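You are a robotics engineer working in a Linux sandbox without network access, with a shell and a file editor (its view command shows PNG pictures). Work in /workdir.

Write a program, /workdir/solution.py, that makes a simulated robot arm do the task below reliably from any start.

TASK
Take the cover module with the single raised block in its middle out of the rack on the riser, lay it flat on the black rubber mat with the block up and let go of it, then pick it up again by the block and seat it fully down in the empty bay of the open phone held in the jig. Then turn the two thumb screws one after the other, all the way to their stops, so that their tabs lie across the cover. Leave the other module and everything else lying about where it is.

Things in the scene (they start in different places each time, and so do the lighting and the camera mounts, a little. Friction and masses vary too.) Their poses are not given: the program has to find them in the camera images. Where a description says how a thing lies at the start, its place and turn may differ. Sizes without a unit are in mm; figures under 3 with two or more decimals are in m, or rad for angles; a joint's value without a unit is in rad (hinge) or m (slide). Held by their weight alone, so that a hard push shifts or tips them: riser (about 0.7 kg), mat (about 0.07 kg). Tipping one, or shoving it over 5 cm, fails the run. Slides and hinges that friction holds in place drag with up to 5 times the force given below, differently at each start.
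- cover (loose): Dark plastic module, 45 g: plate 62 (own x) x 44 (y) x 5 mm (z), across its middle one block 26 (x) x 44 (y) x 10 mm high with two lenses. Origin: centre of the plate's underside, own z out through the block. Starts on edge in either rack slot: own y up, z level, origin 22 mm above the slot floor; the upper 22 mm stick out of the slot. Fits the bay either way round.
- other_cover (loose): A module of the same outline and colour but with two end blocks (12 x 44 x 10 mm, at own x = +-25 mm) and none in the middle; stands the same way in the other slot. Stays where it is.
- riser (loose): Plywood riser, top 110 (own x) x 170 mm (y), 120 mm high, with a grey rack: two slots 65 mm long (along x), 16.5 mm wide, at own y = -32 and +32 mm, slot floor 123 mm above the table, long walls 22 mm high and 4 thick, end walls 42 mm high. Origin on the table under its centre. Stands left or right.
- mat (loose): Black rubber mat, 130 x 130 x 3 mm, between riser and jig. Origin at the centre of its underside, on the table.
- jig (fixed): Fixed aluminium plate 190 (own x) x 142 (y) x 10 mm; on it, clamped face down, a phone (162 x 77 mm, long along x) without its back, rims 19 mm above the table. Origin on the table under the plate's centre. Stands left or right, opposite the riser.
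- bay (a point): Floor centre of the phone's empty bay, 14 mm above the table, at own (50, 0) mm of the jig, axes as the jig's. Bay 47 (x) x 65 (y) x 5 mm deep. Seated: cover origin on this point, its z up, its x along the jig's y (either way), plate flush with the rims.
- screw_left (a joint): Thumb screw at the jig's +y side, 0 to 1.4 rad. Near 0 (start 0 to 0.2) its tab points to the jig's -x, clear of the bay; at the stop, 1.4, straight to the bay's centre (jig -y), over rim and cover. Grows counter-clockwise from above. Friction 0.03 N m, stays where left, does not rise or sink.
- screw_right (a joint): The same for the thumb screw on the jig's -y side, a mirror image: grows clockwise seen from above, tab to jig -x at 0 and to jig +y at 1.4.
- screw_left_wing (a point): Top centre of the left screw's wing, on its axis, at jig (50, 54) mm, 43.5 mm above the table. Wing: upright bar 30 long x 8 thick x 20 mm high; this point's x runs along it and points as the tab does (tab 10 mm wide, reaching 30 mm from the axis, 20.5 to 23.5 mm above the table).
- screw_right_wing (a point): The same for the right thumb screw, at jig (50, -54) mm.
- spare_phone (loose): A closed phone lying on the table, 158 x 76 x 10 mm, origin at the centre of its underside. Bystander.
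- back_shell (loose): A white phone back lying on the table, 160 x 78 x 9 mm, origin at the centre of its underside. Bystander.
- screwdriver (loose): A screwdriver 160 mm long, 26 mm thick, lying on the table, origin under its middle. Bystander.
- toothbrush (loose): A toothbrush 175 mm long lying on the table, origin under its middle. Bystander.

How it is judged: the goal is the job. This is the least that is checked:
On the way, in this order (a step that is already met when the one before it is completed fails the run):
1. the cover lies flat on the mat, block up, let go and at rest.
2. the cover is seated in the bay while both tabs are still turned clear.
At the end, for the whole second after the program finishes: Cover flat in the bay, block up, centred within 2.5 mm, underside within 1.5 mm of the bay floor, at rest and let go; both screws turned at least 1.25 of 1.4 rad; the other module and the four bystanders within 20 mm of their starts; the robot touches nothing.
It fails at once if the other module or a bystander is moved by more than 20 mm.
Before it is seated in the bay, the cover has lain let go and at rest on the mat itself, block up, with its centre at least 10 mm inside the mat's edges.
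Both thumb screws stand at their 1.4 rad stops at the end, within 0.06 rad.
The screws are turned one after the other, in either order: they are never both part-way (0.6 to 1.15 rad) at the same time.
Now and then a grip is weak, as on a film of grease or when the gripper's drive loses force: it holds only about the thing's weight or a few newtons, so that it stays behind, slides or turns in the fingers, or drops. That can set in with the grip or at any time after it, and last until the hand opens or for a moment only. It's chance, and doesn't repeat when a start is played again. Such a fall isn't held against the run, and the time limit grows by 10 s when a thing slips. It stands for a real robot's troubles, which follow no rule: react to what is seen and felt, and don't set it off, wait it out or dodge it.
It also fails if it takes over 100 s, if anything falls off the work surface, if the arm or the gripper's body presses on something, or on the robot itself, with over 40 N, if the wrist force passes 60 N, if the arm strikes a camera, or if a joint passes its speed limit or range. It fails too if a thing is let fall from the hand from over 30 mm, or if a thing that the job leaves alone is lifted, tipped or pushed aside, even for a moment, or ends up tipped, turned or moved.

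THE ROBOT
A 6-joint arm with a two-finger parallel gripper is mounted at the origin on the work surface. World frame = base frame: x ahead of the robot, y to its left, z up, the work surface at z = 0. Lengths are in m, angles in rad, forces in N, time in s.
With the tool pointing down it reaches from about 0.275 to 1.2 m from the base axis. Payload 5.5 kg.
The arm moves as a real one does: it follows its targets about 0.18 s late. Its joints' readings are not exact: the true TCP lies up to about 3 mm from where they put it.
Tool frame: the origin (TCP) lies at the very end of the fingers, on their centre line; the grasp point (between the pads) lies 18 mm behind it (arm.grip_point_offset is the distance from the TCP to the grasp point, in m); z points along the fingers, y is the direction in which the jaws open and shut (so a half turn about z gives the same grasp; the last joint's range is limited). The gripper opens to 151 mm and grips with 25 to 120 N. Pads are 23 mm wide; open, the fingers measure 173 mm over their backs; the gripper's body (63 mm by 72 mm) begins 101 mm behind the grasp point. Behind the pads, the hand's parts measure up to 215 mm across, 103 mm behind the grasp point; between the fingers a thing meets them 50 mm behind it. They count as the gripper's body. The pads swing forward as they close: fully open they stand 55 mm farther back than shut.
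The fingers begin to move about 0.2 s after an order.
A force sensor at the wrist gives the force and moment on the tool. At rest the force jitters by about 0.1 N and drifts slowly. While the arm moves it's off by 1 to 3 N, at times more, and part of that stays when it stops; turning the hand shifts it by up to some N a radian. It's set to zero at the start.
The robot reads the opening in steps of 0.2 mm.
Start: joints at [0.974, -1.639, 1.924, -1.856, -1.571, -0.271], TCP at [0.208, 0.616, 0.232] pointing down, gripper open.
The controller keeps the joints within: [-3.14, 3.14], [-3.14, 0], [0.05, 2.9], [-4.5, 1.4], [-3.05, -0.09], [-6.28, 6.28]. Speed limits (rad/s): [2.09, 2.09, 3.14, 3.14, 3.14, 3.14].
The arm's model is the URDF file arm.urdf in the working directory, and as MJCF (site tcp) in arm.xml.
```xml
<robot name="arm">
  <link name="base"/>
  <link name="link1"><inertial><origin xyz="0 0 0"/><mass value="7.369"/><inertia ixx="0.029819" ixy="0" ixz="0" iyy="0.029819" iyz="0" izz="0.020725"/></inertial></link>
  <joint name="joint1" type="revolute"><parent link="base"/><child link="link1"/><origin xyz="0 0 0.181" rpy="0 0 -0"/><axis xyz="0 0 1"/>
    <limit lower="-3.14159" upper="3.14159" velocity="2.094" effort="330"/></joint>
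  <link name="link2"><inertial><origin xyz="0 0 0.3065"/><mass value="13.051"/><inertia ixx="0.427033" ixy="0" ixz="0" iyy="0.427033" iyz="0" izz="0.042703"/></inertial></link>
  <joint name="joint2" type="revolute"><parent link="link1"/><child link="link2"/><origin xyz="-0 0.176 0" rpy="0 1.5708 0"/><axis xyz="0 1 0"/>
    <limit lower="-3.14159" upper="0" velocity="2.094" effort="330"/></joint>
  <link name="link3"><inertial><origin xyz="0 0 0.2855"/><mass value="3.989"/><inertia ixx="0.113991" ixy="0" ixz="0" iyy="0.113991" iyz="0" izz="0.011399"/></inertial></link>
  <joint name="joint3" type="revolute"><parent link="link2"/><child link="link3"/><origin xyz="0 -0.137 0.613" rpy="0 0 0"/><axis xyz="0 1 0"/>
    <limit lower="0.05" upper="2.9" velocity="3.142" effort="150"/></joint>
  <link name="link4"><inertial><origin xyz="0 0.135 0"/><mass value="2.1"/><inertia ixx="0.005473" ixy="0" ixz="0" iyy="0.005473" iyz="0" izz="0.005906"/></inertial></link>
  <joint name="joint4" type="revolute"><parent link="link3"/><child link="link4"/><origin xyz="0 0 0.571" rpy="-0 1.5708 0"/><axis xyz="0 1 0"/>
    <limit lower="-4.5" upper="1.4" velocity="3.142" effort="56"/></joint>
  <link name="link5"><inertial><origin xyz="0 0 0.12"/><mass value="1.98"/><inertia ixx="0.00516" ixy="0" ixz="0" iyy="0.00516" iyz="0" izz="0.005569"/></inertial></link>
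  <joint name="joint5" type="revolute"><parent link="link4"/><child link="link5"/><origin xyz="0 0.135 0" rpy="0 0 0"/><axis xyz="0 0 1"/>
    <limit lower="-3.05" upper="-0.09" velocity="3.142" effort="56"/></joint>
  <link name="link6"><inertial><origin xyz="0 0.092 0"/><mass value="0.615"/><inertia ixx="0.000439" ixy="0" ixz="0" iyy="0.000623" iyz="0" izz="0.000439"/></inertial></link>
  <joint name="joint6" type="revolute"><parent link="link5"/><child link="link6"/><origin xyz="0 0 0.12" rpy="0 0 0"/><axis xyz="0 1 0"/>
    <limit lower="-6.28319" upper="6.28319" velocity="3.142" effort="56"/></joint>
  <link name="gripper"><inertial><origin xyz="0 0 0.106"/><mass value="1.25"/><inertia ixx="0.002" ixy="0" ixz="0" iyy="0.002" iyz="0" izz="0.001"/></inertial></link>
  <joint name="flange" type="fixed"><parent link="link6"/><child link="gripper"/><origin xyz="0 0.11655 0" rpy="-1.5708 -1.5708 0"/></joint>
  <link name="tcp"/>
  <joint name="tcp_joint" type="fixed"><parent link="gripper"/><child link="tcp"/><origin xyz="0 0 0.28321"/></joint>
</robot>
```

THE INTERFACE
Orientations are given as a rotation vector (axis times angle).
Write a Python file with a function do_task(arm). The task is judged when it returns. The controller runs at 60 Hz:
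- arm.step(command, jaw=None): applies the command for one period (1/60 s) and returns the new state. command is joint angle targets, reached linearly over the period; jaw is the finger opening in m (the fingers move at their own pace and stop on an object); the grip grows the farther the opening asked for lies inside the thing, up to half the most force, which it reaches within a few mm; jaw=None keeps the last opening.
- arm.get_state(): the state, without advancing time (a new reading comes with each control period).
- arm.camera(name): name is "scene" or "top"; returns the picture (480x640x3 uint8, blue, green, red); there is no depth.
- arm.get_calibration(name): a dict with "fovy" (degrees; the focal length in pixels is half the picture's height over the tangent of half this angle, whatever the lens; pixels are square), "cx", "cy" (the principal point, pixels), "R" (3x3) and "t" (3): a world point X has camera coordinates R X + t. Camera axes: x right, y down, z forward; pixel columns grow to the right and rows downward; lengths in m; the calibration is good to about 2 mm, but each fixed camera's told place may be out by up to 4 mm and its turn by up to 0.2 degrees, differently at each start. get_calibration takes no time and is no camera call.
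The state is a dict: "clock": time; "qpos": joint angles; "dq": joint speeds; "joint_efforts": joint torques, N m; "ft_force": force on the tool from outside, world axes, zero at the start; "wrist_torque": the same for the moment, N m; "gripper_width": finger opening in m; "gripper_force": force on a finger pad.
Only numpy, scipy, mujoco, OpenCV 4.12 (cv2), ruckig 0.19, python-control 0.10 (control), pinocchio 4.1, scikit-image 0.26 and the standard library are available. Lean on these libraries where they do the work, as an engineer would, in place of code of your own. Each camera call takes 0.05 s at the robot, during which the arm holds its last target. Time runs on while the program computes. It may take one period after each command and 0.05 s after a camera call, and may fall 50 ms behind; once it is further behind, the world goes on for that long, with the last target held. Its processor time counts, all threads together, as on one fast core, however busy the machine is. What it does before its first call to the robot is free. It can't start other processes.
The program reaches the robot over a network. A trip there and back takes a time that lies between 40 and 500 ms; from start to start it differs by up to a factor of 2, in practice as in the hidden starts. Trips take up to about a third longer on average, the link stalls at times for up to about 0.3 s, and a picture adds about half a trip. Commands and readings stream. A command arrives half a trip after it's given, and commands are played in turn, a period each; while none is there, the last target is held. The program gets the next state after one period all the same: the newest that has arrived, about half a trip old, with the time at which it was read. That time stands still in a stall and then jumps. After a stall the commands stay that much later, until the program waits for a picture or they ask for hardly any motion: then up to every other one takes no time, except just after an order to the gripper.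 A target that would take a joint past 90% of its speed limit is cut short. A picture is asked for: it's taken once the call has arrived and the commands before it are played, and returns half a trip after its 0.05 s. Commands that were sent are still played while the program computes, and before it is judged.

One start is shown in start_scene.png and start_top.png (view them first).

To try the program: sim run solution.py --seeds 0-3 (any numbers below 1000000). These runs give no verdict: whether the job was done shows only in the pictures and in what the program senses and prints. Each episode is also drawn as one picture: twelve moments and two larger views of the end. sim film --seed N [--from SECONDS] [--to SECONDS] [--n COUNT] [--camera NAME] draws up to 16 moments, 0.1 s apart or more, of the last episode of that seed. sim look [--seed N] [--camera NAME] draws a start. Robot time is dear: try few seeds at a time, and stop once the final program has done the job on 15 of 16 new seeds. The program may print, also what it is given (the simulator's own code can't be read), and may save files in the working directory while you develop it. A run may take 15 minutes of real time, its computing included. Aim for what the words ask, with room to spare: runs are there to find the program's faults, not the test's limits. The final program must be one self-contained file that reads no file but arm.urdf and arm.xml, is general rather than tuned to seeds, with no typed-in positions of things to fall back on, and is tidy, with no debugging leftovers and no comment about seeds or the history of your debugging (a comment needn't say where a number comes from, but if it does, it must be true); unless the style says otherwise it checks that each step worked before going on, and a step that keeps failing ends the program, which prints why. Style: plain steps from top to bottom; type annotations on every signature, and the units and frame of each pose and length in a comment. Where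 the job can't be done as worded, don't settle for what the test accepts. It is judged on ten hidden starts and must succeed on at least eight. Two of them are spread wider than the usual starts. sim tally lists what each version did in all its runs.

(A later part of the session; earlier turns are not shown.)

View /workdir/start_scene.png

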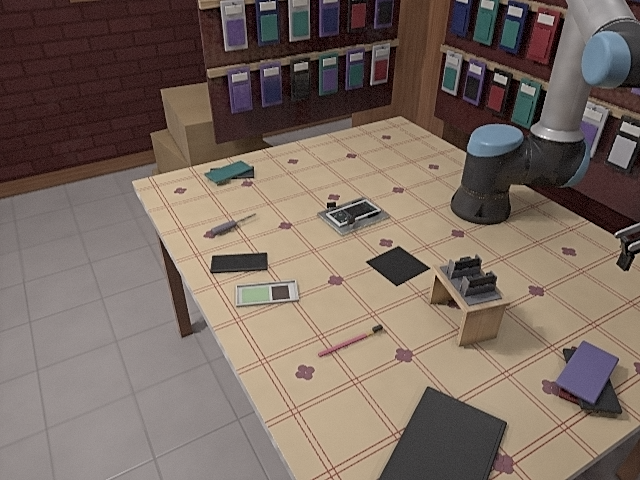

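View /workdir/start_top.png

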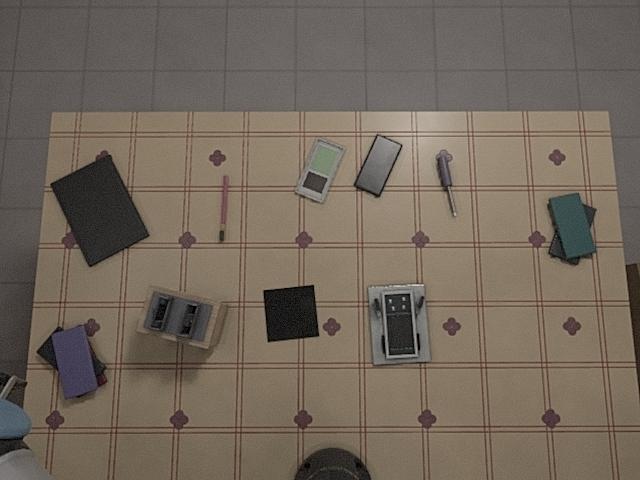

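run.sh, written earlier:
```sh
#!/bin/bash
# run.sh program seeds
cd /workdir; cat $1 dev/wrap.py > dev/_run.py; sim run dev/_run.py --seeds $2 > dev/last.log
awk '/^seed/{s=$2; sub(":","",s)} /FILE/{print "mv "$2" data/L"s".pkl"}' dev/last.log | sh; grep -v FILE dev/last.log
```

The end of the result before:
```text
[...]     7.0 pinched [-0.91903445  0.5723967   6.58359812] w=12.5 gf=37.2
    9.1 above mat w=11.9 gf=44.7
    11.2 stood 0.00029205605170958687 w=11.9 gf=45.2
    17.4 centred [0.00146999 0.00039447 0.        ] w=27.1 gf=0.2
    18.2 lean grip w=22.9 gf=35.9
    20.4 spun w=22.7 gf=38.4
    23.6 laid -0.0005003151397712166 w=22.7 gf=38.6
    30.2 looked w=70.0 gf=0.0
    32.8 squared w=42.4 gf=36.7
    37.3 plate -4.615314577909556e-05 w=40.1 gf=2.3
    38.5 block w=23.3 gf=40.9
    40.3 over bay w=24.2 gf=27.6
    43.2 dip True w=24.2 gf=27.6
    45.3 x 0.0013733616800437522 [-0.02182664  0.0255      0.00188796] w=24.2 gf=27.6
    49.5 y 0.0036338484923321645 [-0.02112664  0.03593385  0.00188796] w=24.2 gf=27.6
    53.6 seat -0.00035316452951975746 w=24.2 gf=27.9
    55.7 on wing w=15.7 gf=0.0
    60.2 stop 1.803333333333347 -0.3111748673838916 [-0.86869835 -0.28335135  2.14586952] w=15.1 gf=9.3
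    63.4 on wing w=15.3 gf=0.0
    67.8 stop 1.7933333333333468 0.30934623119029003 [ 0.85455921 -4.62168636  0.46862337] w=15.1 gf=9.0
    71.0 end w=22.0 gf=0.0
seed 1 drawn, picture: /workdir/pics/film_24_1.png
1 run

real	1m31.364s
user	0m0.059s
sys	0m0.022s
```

```bash
cd /workdir; python dev/plot.py 1 36 70; cat > dev/pz.py <<'E'
import sys; sys.path.insert(0,'/workdir/dev')
from plot import *
def proj(c,P):
    f=240/np.tan(np.radians(c['fovy'])/2); Q=P@c['R'].T+c['t']; return f*Q[...,:2]/Q[...,2:]+[c['cx'],c['cy']]
d=raw(sys.argv[1]); P=np.array([float(sys.argv[2]),float(sys.argv[3]),0.01]); groups=[]
for t,n,im in d['pics']:
    if not groups or t-groups[-1]['t']>1.2: groups.append(dict(top=[],scene=[]))
    groups[-1]['t']=t; groups[-1][n].append(im)
rows=[]
for g in groups:
    r=[]
    for n in('top','scene'):
        u,v=proj(d['cal'][n],P).astype(int); im=np.mean(g[n],0) if g[n] else np.zeros((480,640,3))
        r.append(cv2.resize(255*(im[v-45:v+45,u-100:u+100]/255)**.6,None,fx=4.5,fy=4.5,interpolation=cv2.INTER_CUBIC))
    rows.append(np.hstack(r))
cv2.imwrite('/workdir/dev/z2.png',np.vstack(rows).clip(0,255).astype('u1'))
E
python dev/pz.py 1 0.48 0.2
```

View /workdir/dev/z.png

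View /workdir/dev/z2.png

View /workdir/pics/film_24_1.png

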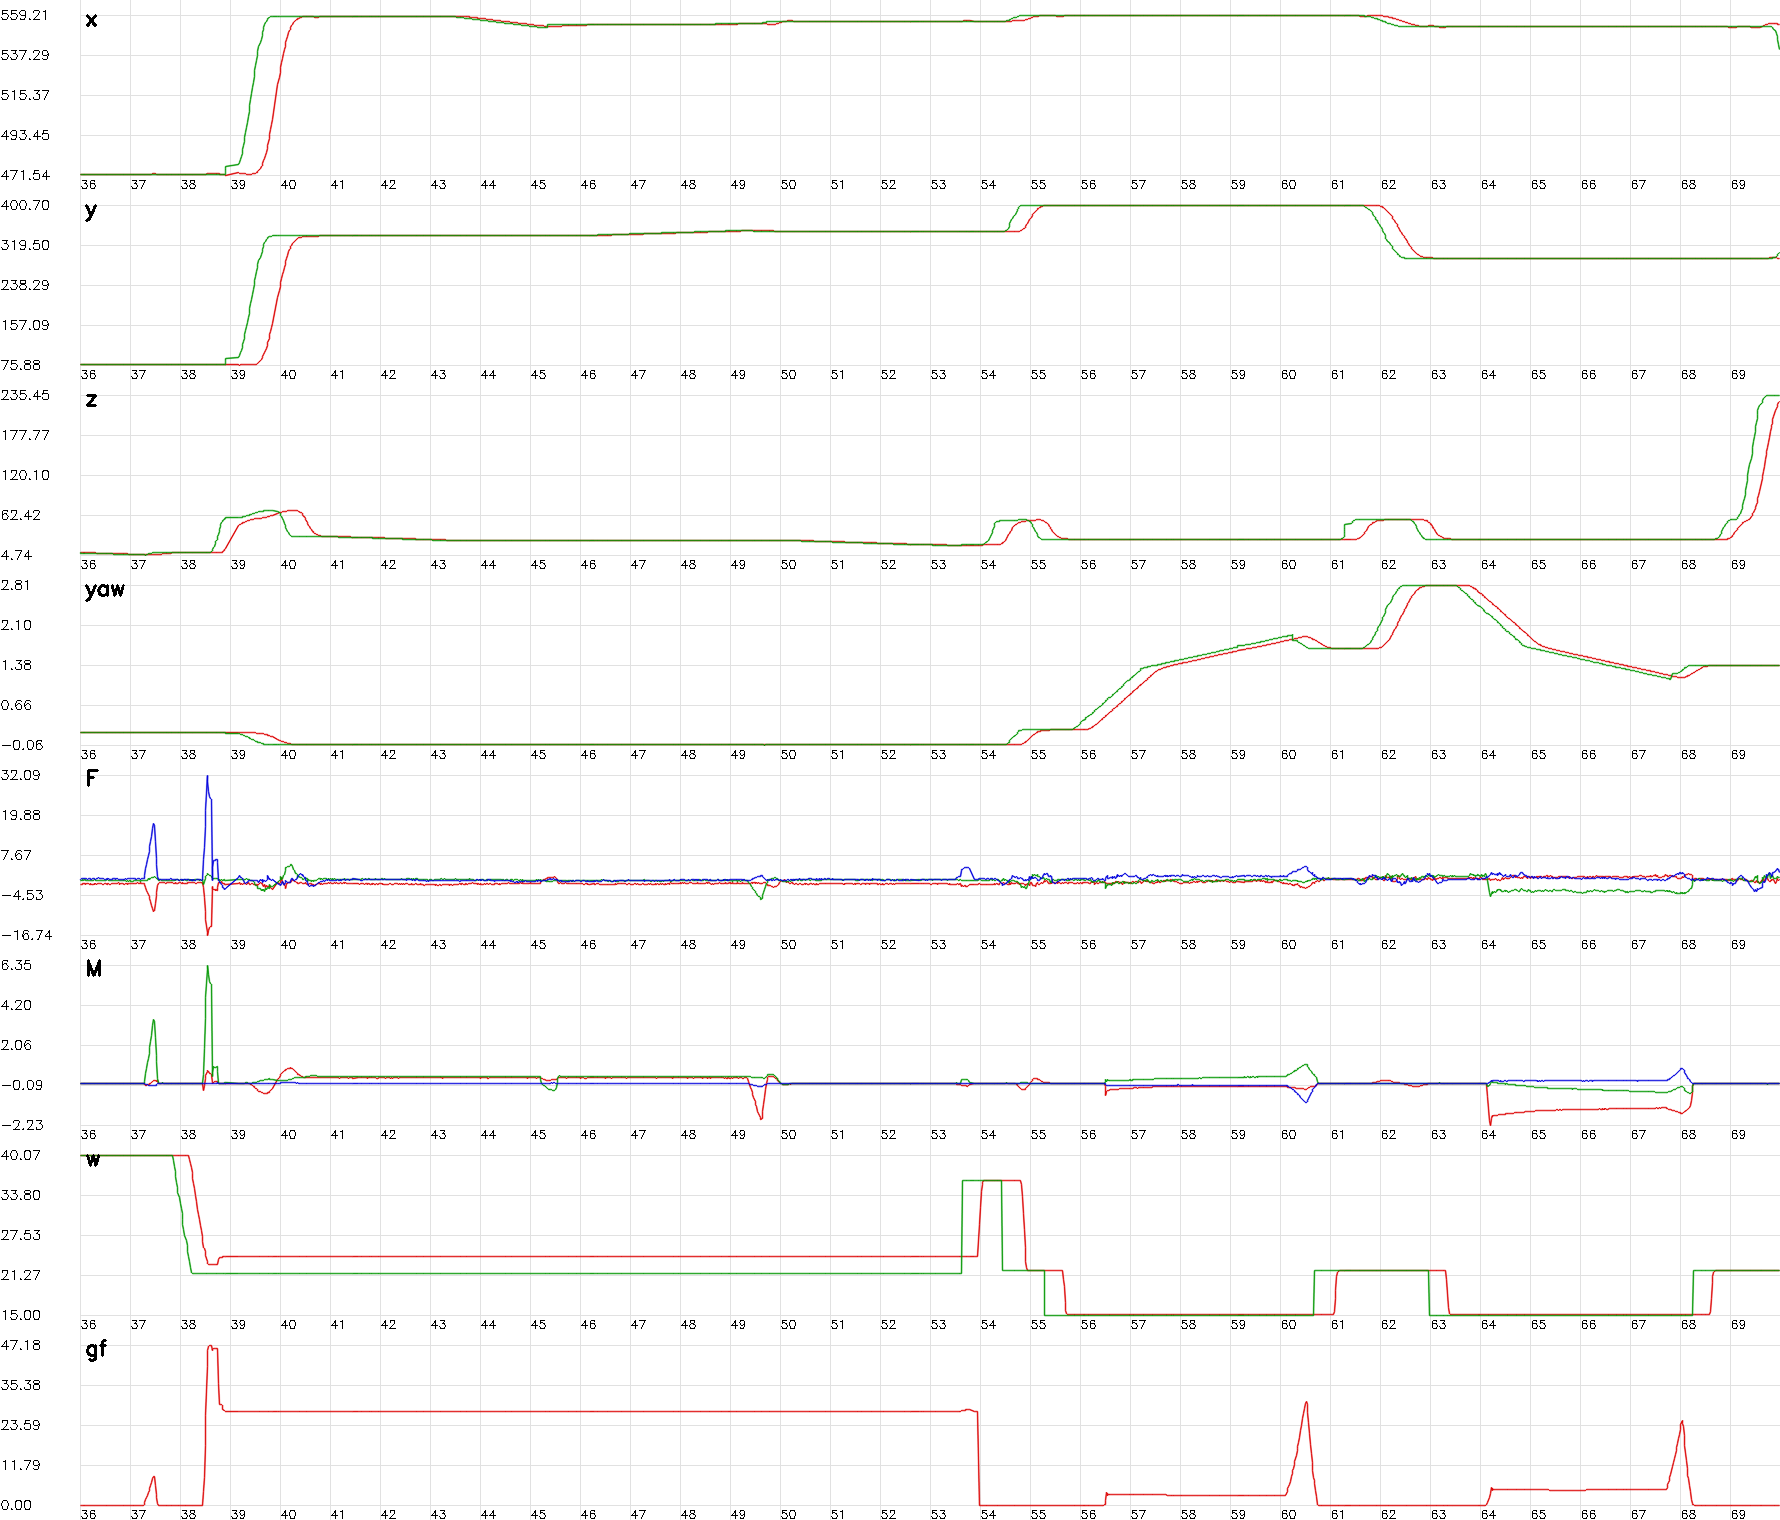

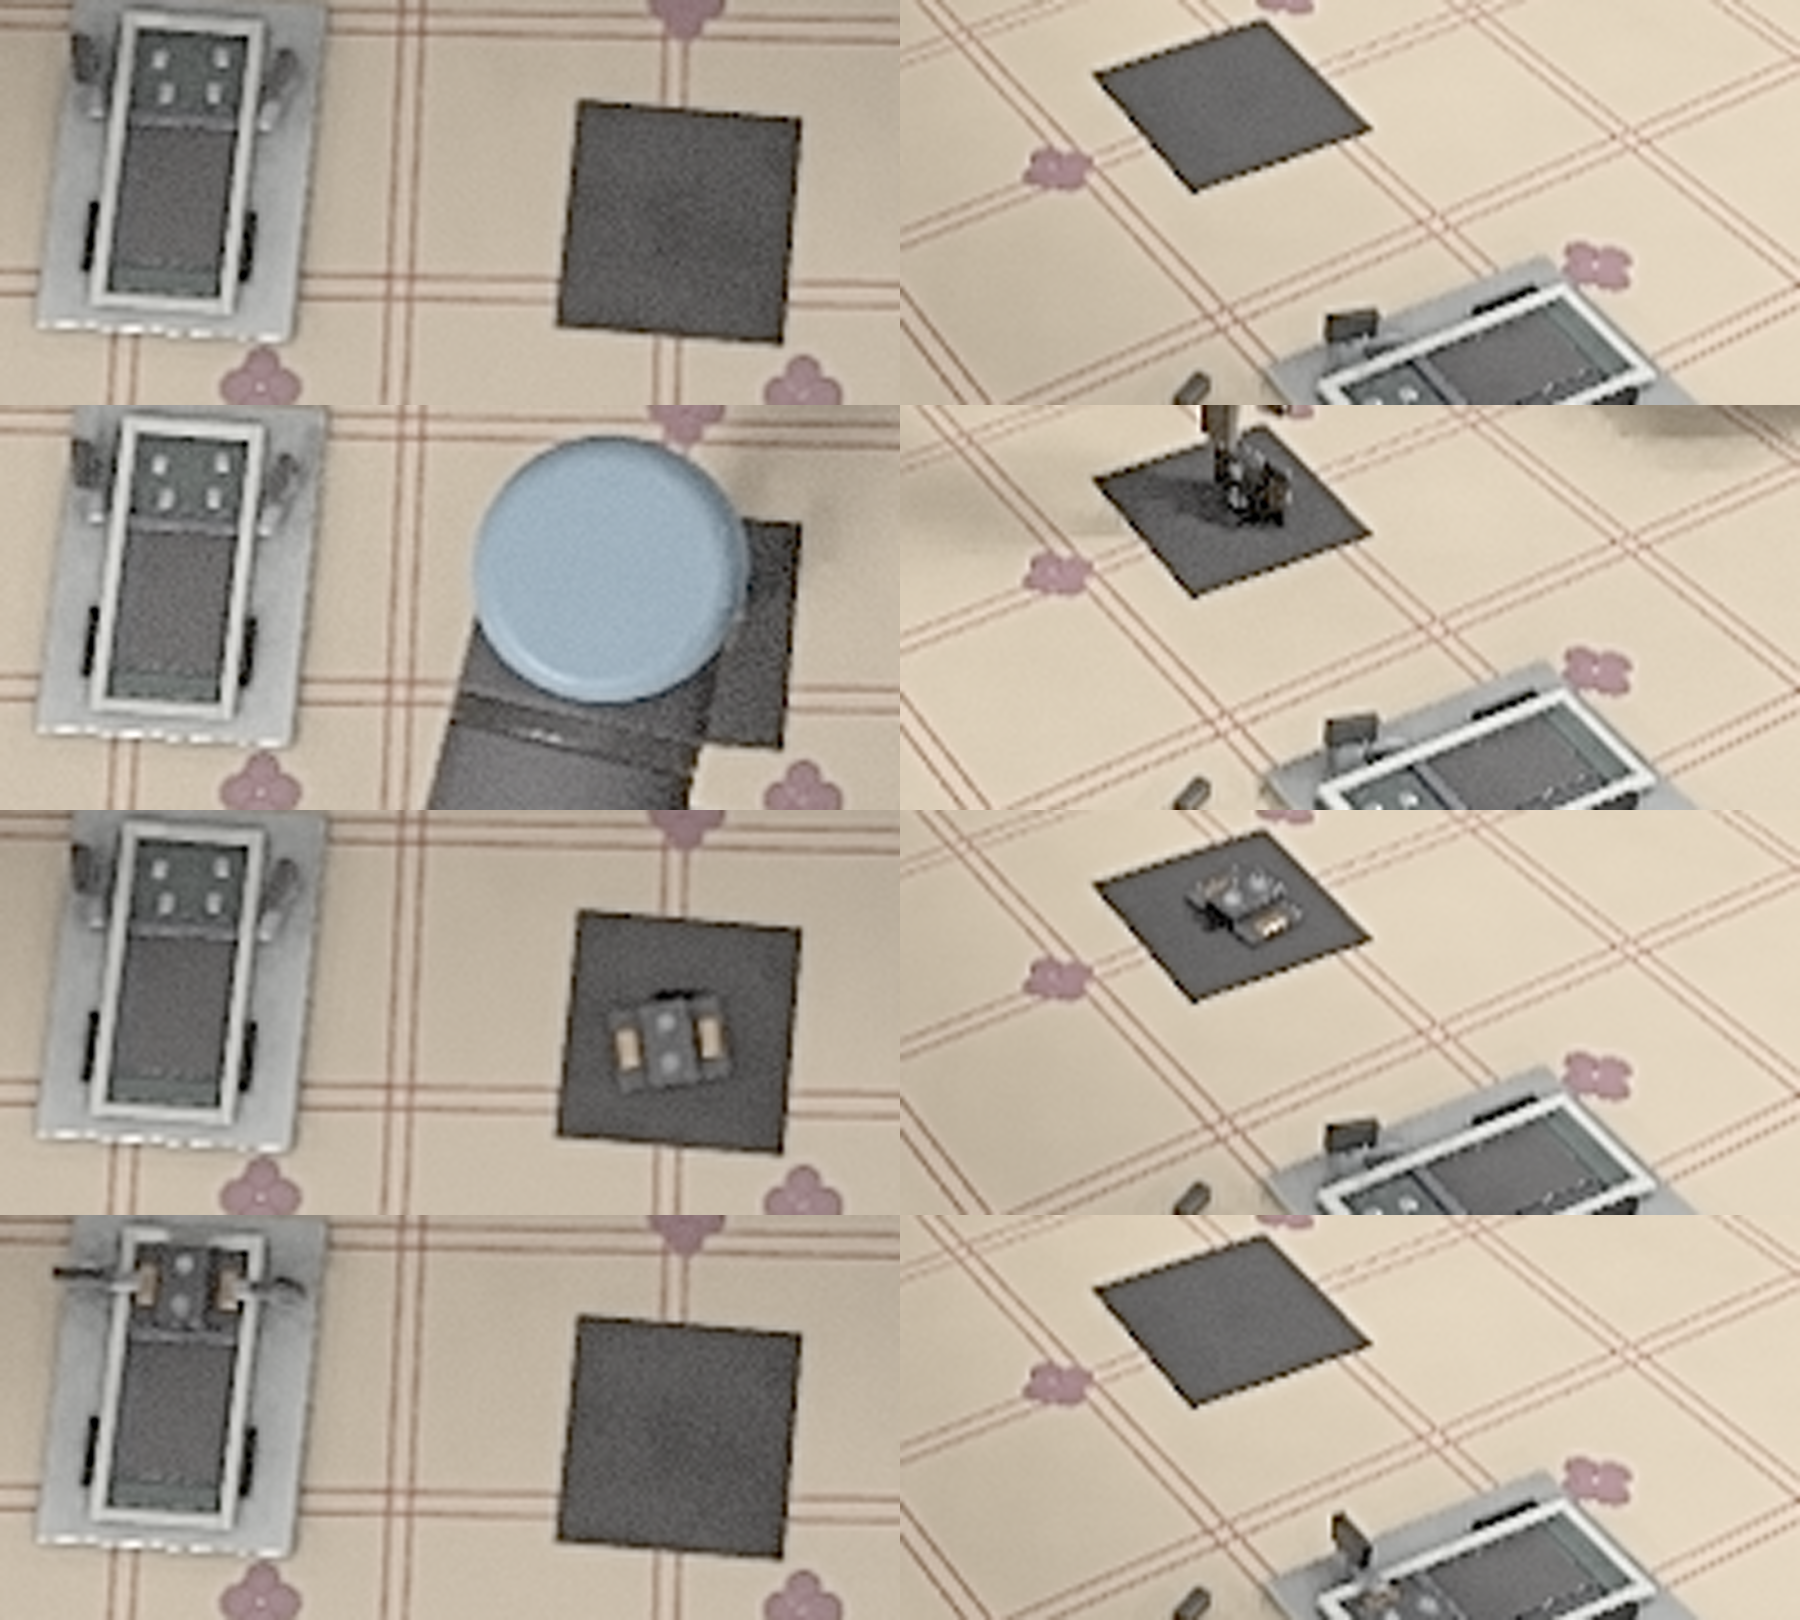

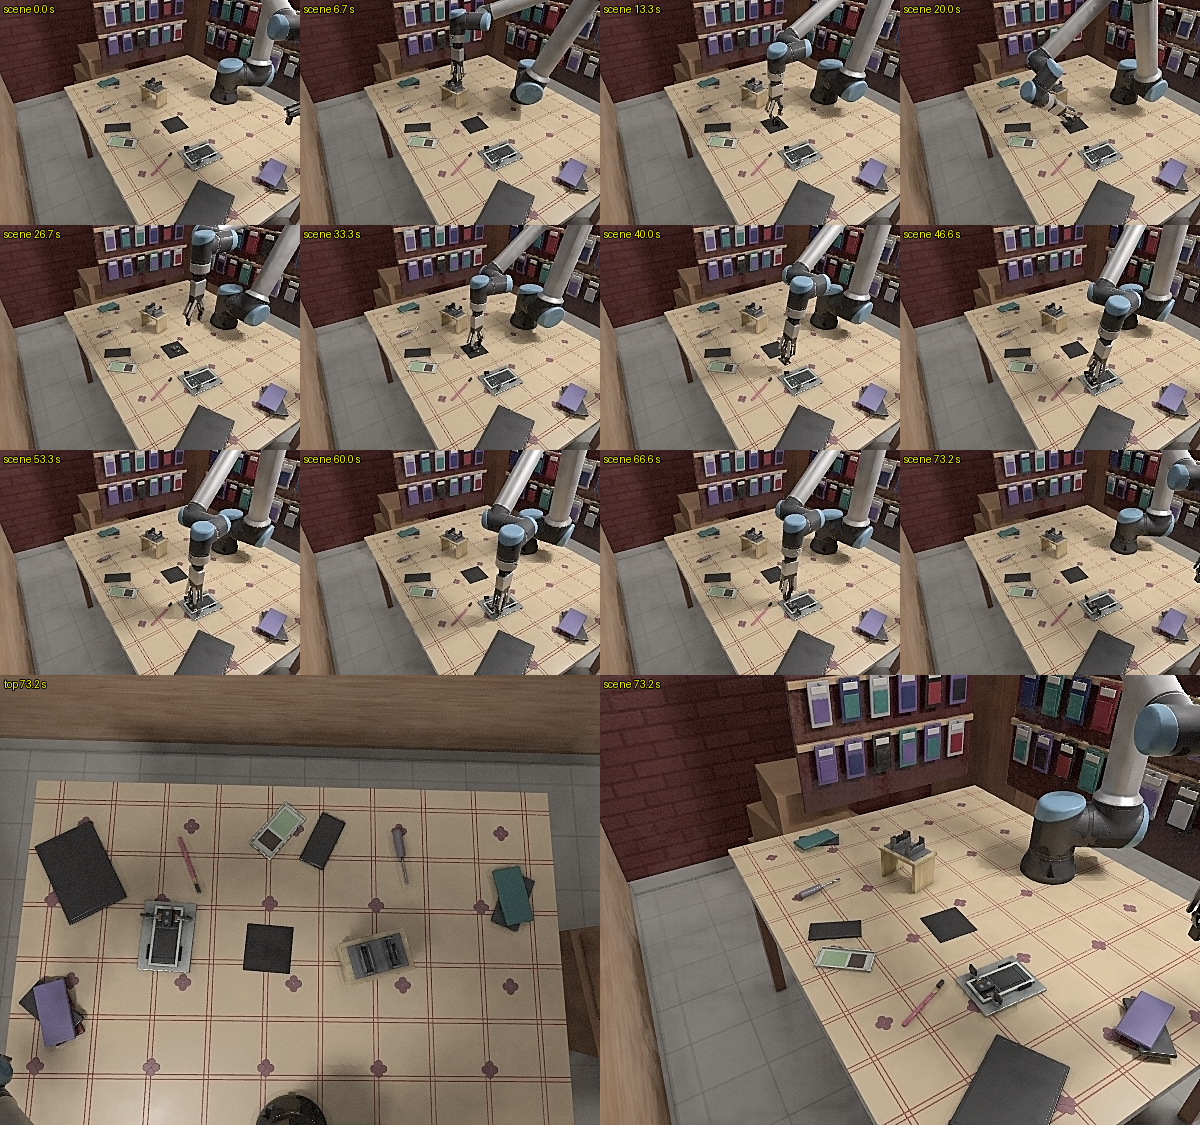

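```bash
cd /workdir; python - <<'E'
import sys; sys.path.insert(0,'dev')
from plot import *
L=load(1)
for t in np.arange(1.5,71,1.5):
    i=np.searchsorted(L['t'],t); j=np.searchsorted(L['t'],t+1.5); print(t,L['f'][i].round(1),L['m'][i].round(2),L['q'][i,5].round(2),np.linalg.norm(L['f'][i:j],axis=1).max().round(1),L['w'][i].round(1),L['gf'][i].round(1))
E
```

```bash
cd /workdir; python - <<'E'
s=open('dev/p2_robot.py').read()
a=s.index("PERIOD = "); b=s.index("\n\ndef pad_setback")
s=s[:a]+'''PERIOD = 1 / 60  # s
JOINT_SPEEDS = np.array([2.09, 2.09, 3.14, 3.14, 3.14, 3.14])  # rad/s
FINGER_LINK = 0.080  # m, radius of the arc on which the pads swing
FINGER_FLEX = 7e-5   # m by which the opening reads low for each N on a pad
SQUEEZE = 0.0022     # m by which a grip is ordered too narrow: about 20 N, so the cover gives way before the wrist is overloaded
TOOL_LENGTH = 0.283  # m from the force sensor to the TCP
'''+s[b:]
a=s.index("    def resting_force"); b=s.index("    def follow")
s=s[:a]+'''    def force(self) -> Array:
        """The force on the fingertips in N, world axes. The part across the tool is taken from the quieter moment reading."""
        along = self.target[:3, 2]
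        return along * (self.state["ft_force"] @ along) + np.cross(self.state["wrist_torque"], along) / TOOL_LENGTH

    def resting_force(self) -> Array:
        """The same force once the arm has come to rest, averaged over a few readings."""
        self.settle()
        readings = []
        for _ in range(5):
            self.tick()
            readings.append(self.force())
        return np.mean(readings, axis=0)

'''+s[b:]
a=s.index("    def feel"); b=s.index("    def look")
s=s[:a]+'''    def feel(self, direction: Array, distance: float, lead: float = 0.0007, limit: float = 1.8) -> Array | None:
        """Creep along a world direction until it takes `limit` N; the TCP pose there, or None after `distance` m.

        The arm is stiff and the link slow, so the target is never more than `lead` m ahead of the last
        measured pose. That bounds the force, also when the link stalls.
        """
        rest, start, travel = self.resting_force(), self.target, 0.0
        for _ in range(round((2 + distance / lead) / PERIOD)):
            gone = (self.tcp()[:3, 3] - start[:3, 3]) @ direction
            if (rest - self.force()) @ direction > limit:
                self.tick(shift(*(direction * (gone - 0.0007))) @ start)
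                return shift(*(direction * gone)) @ start
            if gone > distance:
                break
            travel = max(travel, min(travel + lead / 0.28 * PERIOD, gone + lead))
            self.tick(shift(*(direction * travel)) @ start)
        return None

    def open_to(self, opening: float) -> None:
        """Bring the fingers to an opening (m)."""
        self.jaw = opening
        if not self.wait(lambda: abs(self.state["gripper_width"] - opening) < 0.002, 2.5):
            raise StepFailed(f"the fingers do not reach an opening of {opening * 1000:.0f} mm")

    def centre_on(self, width: float, speed: float) -> Array:
        """Close at `speed` m/s until a pad meets a thing `width` m wide, and centre the hand on it; returns that move (m, world)."""
        rest, pose = self.resting_force(), self.target
        across = pose[:3, 1]
        for _ in range(round(((self.jaw - width) / speed + 0.8) / PERIOD)):
            push, spare = (self.force() - rest) @ across, self.state["gripper_width"] - width
            if spare < 0.001:
                break
            if self.state["gripper_force"] > 0.02 and abs(push) > 0.08:
                move = np.sign(push) * spare / 2 * across
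                self.move(shift(*move) @ pose)
                return move
            self.jaw = max(self.jaw - speed * PERIOD, width)
            self.tick()
        return np.zeros(3)

    def grip(self, width: float) -> None:
        """Close the fingers on a thing `width` m wide and check that it is between them."""
        while self.jaw > width - SQUEEZE:
            self.jaw = max(self.jaw - 0.04 * PERIOD, width - SQUEEZE)
            self.tick()
        self.tick(self.target @ shift(z=pad_setback(width - SQUEEZE) - pad_setback(width)))
        self.wait(lambda: self.state["gripper_force"] > 12 and self.state["gripper_width"] < width, 0.8)
        self.check_hold(width)

    def holds(self, width: float) -> bool:
        """Whether a thing `width` m wide is between the fingers."""
        gap = self.state["gripper_width"] + FINGER_FLEX * self.state["gripper_force"]
        return self.state["gripper_force"] > 0.1 and abs(gap - width) < 0.002

    def check_hold(self, width: float) -> None:
        """Fail unless a thing `width` m wide is between the fingers."""
        if not self.wait(lambda: self.holds(width), 0.3):
            raise StepFailed(f"the cover is not held ({self.state['gripper_force']:.0f} N on the pads at "
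                             f"{self.state['gripper_width'] * 1000:.1f} mm, expected {width * 1000:.0f} mm)")

    def nearer(self, pose: Array) -> Array:
        """Of a TCP pose and its half-turned twin, the one that is a shorter turn away, with a bias towards unwinding the wrist."""
        return min((pose, pose @ turn(Z, np.pi)),
                   key=lambda twin: abs(difference(twin, self.target)[3:] @ twin[:3, 2] + 0.2 * self.joints[5]))

'''+s[b:]
open('dev/p2_robot.py','w').write(s)
s=open('dev/p0_head.py').read()
s=s.replace('''def yaw_of''','''def above(pose: Array, height: float) -> Array:
    """The pose raised by a height in m."""
    return shift(z=height) @ pose


def yaw_of''').replace("import ruckig\n","import ruckig\nfrom numpy.linalg import inv\n")
open('dev/p0_head.py','w').write(s)
E
cat > dev/p3_scene.py <<'E'

# ---------------------------------------------------------------- finding the things

# The cover's three stable stances, as poses over the point of support under its middle.
BLOCK_UP = np.eye(4)
BLOCK_DOWN = shift(z=0.015) @ turn(Y, np.pi)
ON_EDGE = shift(y=0.0075, z=0.022) @ turn(X, np.pi / 2)  # the block points along -y
MAT_TOP = 0.003  # m above the table


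@dataclass
class Scene:
    """The things' poses as the top camera sees them."""
    views: list[View]  # the top and the scene camera's first pictures
    riser: Array
    mat: Array
    jig: Array
    slot: Array    # the cover's pose in the rack
    offset: Array  # m, world axes: from where the camera sees a thing to where the arm finds it by touch

    def reach(self, pose: Array) -> Array:
        """Where the arm finds a thing that is seen at a pose."""
        return shift(*self.offset) @ pose


def survey(robot: Robot) -> Scene:
    """Find mat, jig and riser, and which slot holds the cover and which way its block points."""
    top, side = views = robot.look(2)
    rack = [(-42, 42, -70, 70, -1)]
    phone = [(-81, 81, -38.5, 38.5, 0.3), (-75, 73.5, -32.5, 32.5, -1)]
    shade, warmth = cv2.split(top.plan(0.018))
    mat = search_plan("mat", [(top.plan(MAT_TOP)[..., 0], [(-65, 65, -65, 65, -1)])], 0.19, np.pi / 2)
    jig = search_plan("jig", [(shade, phone), (warmth, [(-95, 95, -71, 71, -1)])], 0.22, np.pi)
    riser = search_plan("riser", [(view.plan(0.123)[..., 1], rack) for view in views], 0.18, np.pi)

    mat = refine(top, mat, MAT_SHAPE)
    jig, _ = best_fit([top], [(refine(top, jig @ turn(Z, half), JIG_SHAPE), JIG_SHAPE) for half in (0, np.pi)])

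    layouts = [(slot, facing) for slot in (1, -1) for facing in (1, -1)]
    fits = []
    for view in views:
        pose = refine(view, riser, riser_shape(1, -1))
        window = window_round(view, pose, riser_shape(1, -1)[2:], 2)
        fits.append([fit([view], [window], pose, riser_shape(*layout), 3) for layout in layouts])
    best = int(np.argmin(np.sum([[misfit for _, misfit in row] for row in fits], axis=0)))
    riser, (slot, facing) = fits[0][best][0], layouts[best]
    cover = riser @ shift(0, 0.032 * slot, 0.123) @ turn(Z, 0 if facing < 0 else np.pi) @ ON_EDGE

    side.origin = side.origin + mat[:3, 3] - refine(side, mat, MAT_SHAPE)[:3, 3]  # make the two cameras agree
    return Scene(views, riser, mat, jig, cover, np.zeros(3))

E
cat > dev/p4_task.py <<'E'

# ---------------------------------------------------------------- handling the cover

@dataclass(frozen=True)
class Grasp:
    """A way to hold the cover, given in the cover's own frame."""
    tip: tuple[float, float, float]  # mm, the middle between the closed fingertips
    along: Array    # unit direction of the fingers
    across: Array   # unit direction of the jaws
    width: float    # m, the cover's size between the pads
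    opening: float  # m, for coming and going

    def pose(self) -> Array:
        """The TCP pose in the cover's frame."""
        pose = shift(*(np.array(self.tip) / 1000 + self.along * pad_setback(self.width)))
        pose[:3, :3] = np.c_[np.cross(self.across, self.along), self.across, self.along]
        return pose


BY_TOP_EDGE = Grasp((0, 7, 7.5), -Y, Z, 0.015, 0.040)                        # on edge, from above
BY_BLOCK_LEANING = Grasp((0, -5, 15), -(Y + Z) / np.sqrt(2), X, 0.026, 0.050)  # on edge, at 45 degrees
BY_SIDES = Grasp((0, 0, 4), -Z, Y, 0.044, 0.064)                             # block up, from above
BY_BLOCK = Grasp((0, 0, 6.5), -Z, X, 0.026, 0.042)                           # block up, from above
BY_SIDES_INVERTED = Grasp((0, 0, 10), Z, Y, 0.044, 0.066)                    # block down, from above
BY_ENDS_LEANING = Grasp((0, -4, 2.5), (Z - Y) / np.sqrt(2), X, 0.062, 0.082)   # block down, at 45 degrees
TRAVEL_HEIGHT = 0.215  # m, TCP height at which the hand, and a cover in it, clear the rack


def at_height(pose: Array, height: float) -> Array:
    """The pose moved straight up or down to a world height in m."""
    return above(pose, height - pose[2, 3])


def mat_spot(scene: Scene) -> Array:
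    """The middle of the mat's top as the arm finds it, with its -y pointing away from the robot's base."""
    x, y = scene.mat[:2, 3]
    return scene.reach(above(on_table(x, y, np.arctan2(y, x) + np.pi / 2), MAT_TOP))


def approach(robot: Robot, cover: Array, grasp: Grasp, clearance: float = 0.0) -> Array:
    """Bring the open fingers round the cover, `clearance` m short of the grasp; returns the grasp's TCP pose in the cover's frame."""
    goal = robot.nearer(cover @ grasp.pose())
    robot.jaw = grasp.opening
    before = goal @ shift(z=-0.035)
    if np.linalg.norm((before - robot.target)[:2, 3]) > 0.08:
        robot.move(at_height(before, TRAVEL_HEIGHT))
    robot.move(before)
    robot.open_to(grasp.opening)
    robot.move(goal @ shift(z=-clearance))
    return inv(cover) @ goal


def take(robot: Robot, cover: Array, grasp: Grasp, speed: float) -> tuple[Array, Array]:
    """Grip the cover, closing at `speed` m/s; returns the TCP pose in its frame, and how far it was from its expected place (m, world)."""
    hold = approach(robot, cover, grasp)
    error = robot.centre_on(grasp.width, speed)
    robot.grip(grasp.width)
    return hold, error


def take_by_block(robot: Robot, cover: Array, doubt: float) -> tuple[Array, Array]:
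    """Like take, for a cover lying block up: the fingertips first feel for its plate, whose height is known to `doubt` m."""
    gap = 0.0015 + pad_setback(BY_BLOCK.opening) - pad_setback(BY_BLOCK.width)  # from the open fingertips down to the plate
    hold = approach(robot, cover, BY_BLOCK, doubt - gap)
    touch = robot.feel(-Z, 2 * doubt + 0.003)
    if touch is None:
        raise StepFailed("the fingertips do not find the cover's plate")
    robot.move(above(touch, gap))
    robot.centre_on(BY_BLOCK.width, 0.025)
    error = (robot.target - cover @ hold)[:3, 3]
    robot.grip(BY_BLOCK.width)
    return hold, error


def set_down(robot: Robot, goal: Array, grasp: Grasp) -> None:
    """Lower the held cover until it rests, near the TCP pose `goal`; let go and withdraw."""
    robot.check_hold(grasp.width)
    free = robot.force()
    robot.move(above(goal, 0.0025))
    if (robot.resting_force() - free)[2] < 8:  # else the cover has sagged in the fingers and is down already
        robot.feel(-Z, 0.006)
    robot.check_hold(grasp.width)
    robot.open_to(grasp.opening)
    robot.move(robot.target @ shift(z=-0.035))


def carry_to_mat(robot: Robot, scene: Scene, hold: Array, grasp: Grasp, stance: Array) -> Array:
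    """Lift the gripped cover and put it on the middle of the mat in the stance it has; returns its pose there."""
    cover = mat_spot(scene) @ stance
    if stance is not ON_EDGE:  # lying flat, it is the same either way round
        hold = min((hold, turn(Z, np.pi) @ hold), key=lambda twin: np.linalg.norm(difference(cover @ twin, robot.target)[3:]))
    start, goal = robot.target, cover @ hold
    past_riser = np.linalg.norm(np.linspace(start[:2, 3], goal[:2, 3], 20)[:-6] - scene.riser[:2, 3], axis=1).min() < 0.15
    height = max(start[2, 3] + 0.045, TRAVEL_HEIGHT * past_riser)
    robot.move(at_height(start, height))
    robot.check_hold(grasp.width)
    robot.move(at_height(goal, height), above(goal, 0.03))
    set_down(robot, goal, grasp)
    return cover


def roll_over(robot: Robot, scene: Scene, cover: Array, grasp: Grasp, stance: Array) -> Array:
    """Give the cover on the mat a quarter turn into a new stance, by a half turn of the leaning hand; returns its pose."""
    hold, _ = take(robot, cover, grasp, 0.025)
    robot.move(above(robot.target, 0.035))
    robot.check_hold(grasp.width)
    start, spin = robot.target, -np.copysign(np.pi, robot.joints[5])
    robot.follow(lambda s: start @ turn(Z, spin * s))
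    cover = mat_spot(scene) @ turn(Z, np.pi) @ stance
    set_down(robot, cover @ hold, grasp)
    return cover

E
python - <<'E'
s=open('/workdir/dev/p1_vision.py').read()
s=s.replace('''def search_plan(layers: list[tuple[Array, list[tuple[float, ...]]]], size: float, span: float) -> tuple[Array, float]:
    """Pose on the table, and mean correlation, of the best match of flat patterns in plan pictures.''','''def search_plan(name: str, layers: list[tuple[Array, list[tuple[float, ...]]]], size: float, span: float) -> Array:
    """Rough pose on the table of the thing whose flat patterns match the plan pictures best.''')
s=s.replace("    return best_pose, best_score\n",'''    if best_score < 0.5:
        raise StepFailed(f"the {name} is not to be seen")
    return best_pose
''')
a=s.index("def fit(")
s=s[:a]+'''def fit(views: list[View], windows: list[tuple[Array, Array]], pose: Array, shape: list[Box], rounds: int) -> tuple[Array, float]:
    """Slide and turn a shape on the table until its renderings match the pictures; returns pose and misfit.

    The faces' shades are free (linear least squares), so the fit does not depend on the lighting.
    """
    weights = [np.ones((mask.sum(), 1)) for _, mask in windows]
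    for _ in range(rounds):
        jacobians, errors = [], []
        for view, (pixels, mask), weight in zip(views, windows, weights):
            shares, points = render(view, pose, shape, pixels)
            seen = detail(view.picture[pixels[..., 1], pixels[..., 0]])[mask]
            basis = detail(cv2.GaussianBlur(shares, (0, 0), 0.4))
            inside = basis[mask] * weight
            drawn = basis @ np.linalg.solve(inside.T @ inside + 1e-3 * np.eye(basis.shape[2]), inside.T @ (seen * weight))
            error = seen - drawn[mask]
            weight[:] = (1 + (error ** 2).sum(1, keepdims=True) / 0.06 ** 2) ** -0.5
            down, right = (slope[mask] for slope in np.gradient(drawn, axis=(0, 1)))
            points = points[mask]
            flows = [(view.project(points + 1e-4 * move) - view.project(points)) / 1e-4
                     for move in (X, Y, np.cross(Z, points - pose[:3, 3]))]
            jacobians.append(np.stack([(-(right * f[:, :1] + down * f[:, 1:]) * weight).ravel() for f in flows], 1))
            errors.append((error * weight).ravel())
        dx, dy, dyaw = np.linalg.lstsq(np.vstack(jacobians), np.concatenate(errors), rcond=None)[0]
        pose = shift(*pose[:3, 3]) @ on_table(dx, dy, dyaw) @ shift(*-pose[:3, 3]) @ pose
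    return pose, float(-2 * np.log(np.vstack(weights)).sum())


def refine(view: View, pose: Array, shape: list[Box]) -> Array:
    """A thing's pose as one camera sees it, from a guess that is good to about 10 mm."""
    for margin, rounds in ((5, 4), (3, 3)):
        pose, _ = fit([view], [window_round(view, pose, shape, margin)], pose, shape, rounds)
    return pose

'''
open('/workdir/dev/p1_vision.py','w').write(s)
s=open('/workdir/dev/p3_scene.py').read()
s=s.replace('''    jig, _ = best_fit([top], [(refine(top, jig @ turn(Z, half), JIG_SHAPE), JIG_SHAPE) for half in (0, np.pi)])
''','''    jig = refine(top, jig, JIG_SHAPE)
    window = window_round(top, jig, JIG_SHAPE)
    jig, _ = min((fit([top], [window], jig @ turn(Z, half), JIG_SHAPE, 3) for half in (0, np.pi)), key=lambda result: result[1])
''')
open('/workdir/dev/p3_scene.py','w').write(s)
E
cat > dev/e3.py <<'E'
def do_task(arm):
    r=Robot(arm)
    def say(*a): print(f"{r.state['clock']:.1f}",*a,f"w={r.state['gripper_width']*1000:.1f} gf={r.state['gripper_force']:.1f}")
    def snap(name,cover):
        t=r.target; v=t.copy(); v[:3,:3]=r.nearer(r.home)[:3,:3]
        r.move(at_height(v,TRAVEL_HEIGHT),r.nearer(r.home)); r.settle(); r.look(2); say('SNAP',name,(cover[:3,3]-sc.offset).round(4).tolist(),round(yaw_of(cover),3))
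    sc=survey(r); say('seen')
    h,e=take(r,sc.slot,BY_TOP_EDGE,.012); sc.offset+=e; say('took',e)
    # stand it with the block towards the base, to get it block down
    c=carry_to_mat(r,sc,h,BY_TOP_EDGE,ON_EDGE); say('stood'); snap('edge mat',c)
    h,e=take(r,c,BY_TOP_EDGE,.02); c=mat_spot(sc)@turn(Z,np.pi-.001)@ON_EDGE; r.move(above(r.target,.02),above(c@h,.02)); set_down(r,c@h,BY_TOP_EDGE)
    c=roll_over(r,sc,c,BY_ENDS_LEANING,turn(Z,np.pi)@BLOCK_DOWN@turn(Z,np.pi)); say('down'); snap('down mat',c)
    h,e=take(r,c,BY_SIDES_INVERTED,.025); c=mat_spot(sc)@shift(0.01,.11,-.003)@turn(Z,.7)@inv(mat_spot(sc))@c; r.move(above(r.target,.02),above(c@h,.02)); set_down(r,c@h,BY_SIDES_INVERTED); snap('down table',c)
    h,e=take(r,c,BY_SIDES_INVERTED,.025); 
    c=carry_to_mat(r,sc,h,BY_SIDES_INVERTED,turn(Z,np.pi)@BLOCK_DOWN); say('staged')
    c=roll_over(r,sc,c,BY_ENDS_LEANING,ON_EDGE); say('edge')
    h,e=take(r,c,BY_TOP_EDGE,.02); c=mat_spot(sc)@shift(-0.03,.11,-.003)@turn(Z,2.2)@ON_EDGE; r.move(above(r.target,.02),above(c@h,.02))
    r.move(above(c@h,.002)); r.settle(); a=r.target
    for i in range(150):
        r.tick(above(a,-i*.002/60))
        if r.state['ft_force'][2]>38: break
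    say('slip force',r.state['ft_force']); r.tick(above(r.target,.0015)); r.open_to(.04); r.move(above(r.target,.04))
    snap('edge table',c)
E
cat dev/p0_head.py dev/p1_vision.py dev/p2_robot.py dev/p3_scene.py dev/p4_task.py dev/e3.py > dev/_e.py; time dev/run.sh dev/_e.py 6
```

```text
1.5 [-0.1  0.1 -0. ] [ 0.01  0.   -0.  ] -0.27 4.3 150.7 0.0
3.0 [-1.8  0.4 -0.2] [0.01 0.01 0.01] -0.89 3.6 40.1 0.0
4.5 [-0.8  0.2  0. ] [-0.01  0.01  0.  ] -1.01 3.8 40.1 0.0
6.0 [-1.1 -2.7  1.4] [-1.06 -0.12  0.02] -1.01 9.6 25.7 1.3
7.5 [-0.9 -0.3 -1.1] [-0.01  0.02 -0.  ] -1.01 4.0 11.9 44.7
9.0 [ 0.2 -0.1  0.4] [-0.   -0.01 -0.01] -1.94 3.1 11.9 44.7
10.5 [0.7 0.5 0.1] [-0.    0.   -0.01] -1.94 13.7 11.9 44.7
12.0 [ 0.9  0.2 -0. ] [-0.   -0.01 -0.01] -1.94 2.2 36.0 0.0
13.5 [-0.1  0.5  0. ] [ 0.62 -0.7  -0.02] -1.22 2.0 50.0 0.0
15.0 [-0.2  0.   0.3] [ 0.36 -2.22  0.  ] -0.16 0.5 50.0 0.0
16.5 [-0.2  0.1  0.3] [ 0.34 -2.22 -0.  ] -0.16 3.1 37.5 0.0
18.0 [ 0.1 -1.3  2.7] [-0.23 -1.63  0.5 ] -0.16 9.6 24.8 13.6
19.5 [-0.5  1.2 -0. ] [ 0.35 -2.31 -0.  ] 0.72 3.2 22.7 38.4
21.0 [-0.   2.3 -1.9] [ 0.35 -2.39 -0.03] 2.98 2.9 22.7 38.4
22.5 [ 0.3  1.8 -0.7] [ 0.35 -2.32 -0.03] 2.98 7.2 22.7 38.4
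24.0 [0.7 1.9 0.2] [ 0.32 -2.16 -0.02] 2.98 3.7 22.7 38.5
25.5 [ 0.2  2.7 -2. ] [ 0.76 -1.47 -0.05] 2.4 8.3 70.0 0.0
27.0 [-3.5  7.6  1.5] [ 1.03  0.42 -0.03] 2.0 8.9 70.0 0.0
28.5 [-0.7  1.5 -0. ] [ 0.01 -0.   -0.03] 2.87 6.2 70.0 0.0
30.0 [0.5 1.9 0. ] [-0.06 -0.02 -0.03] 1.72 4.9 70.0 0.0
31.5 [-1.6  1.3  0.1] [-0.01 -0.   -0.04] 1.2 41.7 70.0 0.0
33.0 [-15.3   3.7  26.9] [ 0.84  5.63 -0.04] 1.2 31.2 41.3 57.9
34.5 [-0.7  0.7  0.1] [-0.01  0.01 -0.  ] 0.07 1.8 40.1 0.0
36.0 [-1.3 -0.   0.3] [-0.01  0.01  0.  ] -0.37 19.8 40.1 0.0
37.5 [-7.1  0.7 11.7] [ 0.15  2.46 -0.12] -0.37 35.9 40.1 5.7
39.0 [-1.   0.2  1. ] [-0.01 -0.    0.01] -0.37 4.7 24.2 27.6
40.5 [-0.9  0.4  0.8] [ 0.33  0.33 -0.  ] 0.41 2.5 24.2 27.6
42.0 [-1.1  0.3  0.3] [0.29 0.38 0.  ] 0.41 1.7 24.2 27.6
43.5 [-1.3  0.4 -0. ] [0.29 0.38 0.  ] 0.41 1.5 24.2 27.6
45.0 [-0.9 -0.1 -0.4] [ 0.3   0.38 -0.01] 0.41 1.5 24.2 27.6
46.5 [-1.4 -0.1 -0. ] [ 0.29  0.38 -0.01] 0.41 1.4 24.2 27.6
48.0 [-0.8 -0.1  0.1] [ 0.3   0.38 -0.01] 0.42 3.0 24.2 27.6
49.5 [-0.9 -3.4  0.8] [-0.98  0.31 -0.11] 0.43 6.1 24.2 27.6
51.0 [-1.   0.1  0.2] [-0.01 -0.01 -0.01] 0.34 1.3 24.2 27.6
52.5 [-1.   0.1  0. ] [-0.01 -0.   -0.  ] 0.34 4.5 24.2 27.6
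54.0 [-1.3  0.1  0.6] [-0.01  0.   -0.01] 0.34 3.0 31.8 0.0
55.5 [-0.9 -0.2 -1.1] [-0.01  0.01 -0.  ] 0.15 2.7 22.0 0.0
57.0 [-1.  -0.8  1.2] [-0.26  0.18 -0.1 ] -0.49 2.0 15.1 3.1
58.5 [-0.8 -0.2  1.1] [-0.16  0.3  -0.09] -1.14 1.6 15.1 2.9
60.0 [-0.7  0.2  1. ] [-0.16  0.38 -0.1 ] -1.43 4.9 15.1 2.9
61.5 [ 0.2  0.1 -0. ] [ 0. -0.  0.] -1.3 2.4 22.0 0.0
63.0 [0.5 1.4 1.3] [-0.01 -0.01 -0.03] -2.6 5.3 22.0 0.0
64.5 [ 0.7 -3.2  1.8] [-1.65 -0.03  0.13] -2.08 4.1 15.1 4.6
66.0 [ 1.2 -3.7  0.6] [-1.41 -0.31  0.14] -1.35 4.1 15.1 4.4
67.5 [ 1.5 -3.4  0.2] [-1.33 -0.47  0.14] -1.05 4.6 15.1 4.5
69.0 [ 0.2  0.3 -1. ] [-0.01  0.   -0.01] -1.17 3.7 22.0 0.0
70.5 [ 3.7 -1.1 -0.1] [-0.21 -0.23 -0.  ] -0.95 3.8 22.0 0.0
```

```text
seed 6: ran (87.63 s, 0.38 s of it while the program computed)
  peaks (forces smoothed over 0.04 s; joint_speed as a share of its limit): {'wrist_N': 42.79, 'joint_speed': 0.7}
  printed:
    0.0 seen w=150.7 gf=0.0
    6.4 took [ 1.39990041e-04  1.92892685e-03 -1.18414243e-19] w=13.8 gf=18.4
    12.2 stood w=40.1 gf=0.0
    14.9 SNAP edge mat [0.5518, 0.0748, 0.025] 1.706 w=40.1 gf=0.0
    36.4 down w=82.0 gf=0.0
    39.7 SNAP down mat [0.5592, 0.0758, 0.018] 1.706 w=82.0 gf=0.0
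    52.6 SNAP down table [0.4489, 0.071, 0.015] 2.406 w=65.9 gf=0.0
    63.3 staged w=65.9 gf=0.0
    73.3 edge w=82.0 gf=0.0
    81.8 slip force [-6.91415099 -0.05785485 38.44058243] w=13.6 gf=27.4
    85.4 SNAP edge table [0.4595, 0.0259, 0.022] -2.378 w=40.1 gf=0.0
seed 6 drawn, picture: /workdir/pics/film_25_6.png
1 run

real	1m51.421s
user	0m0.056s
sys	0m0.015s
```

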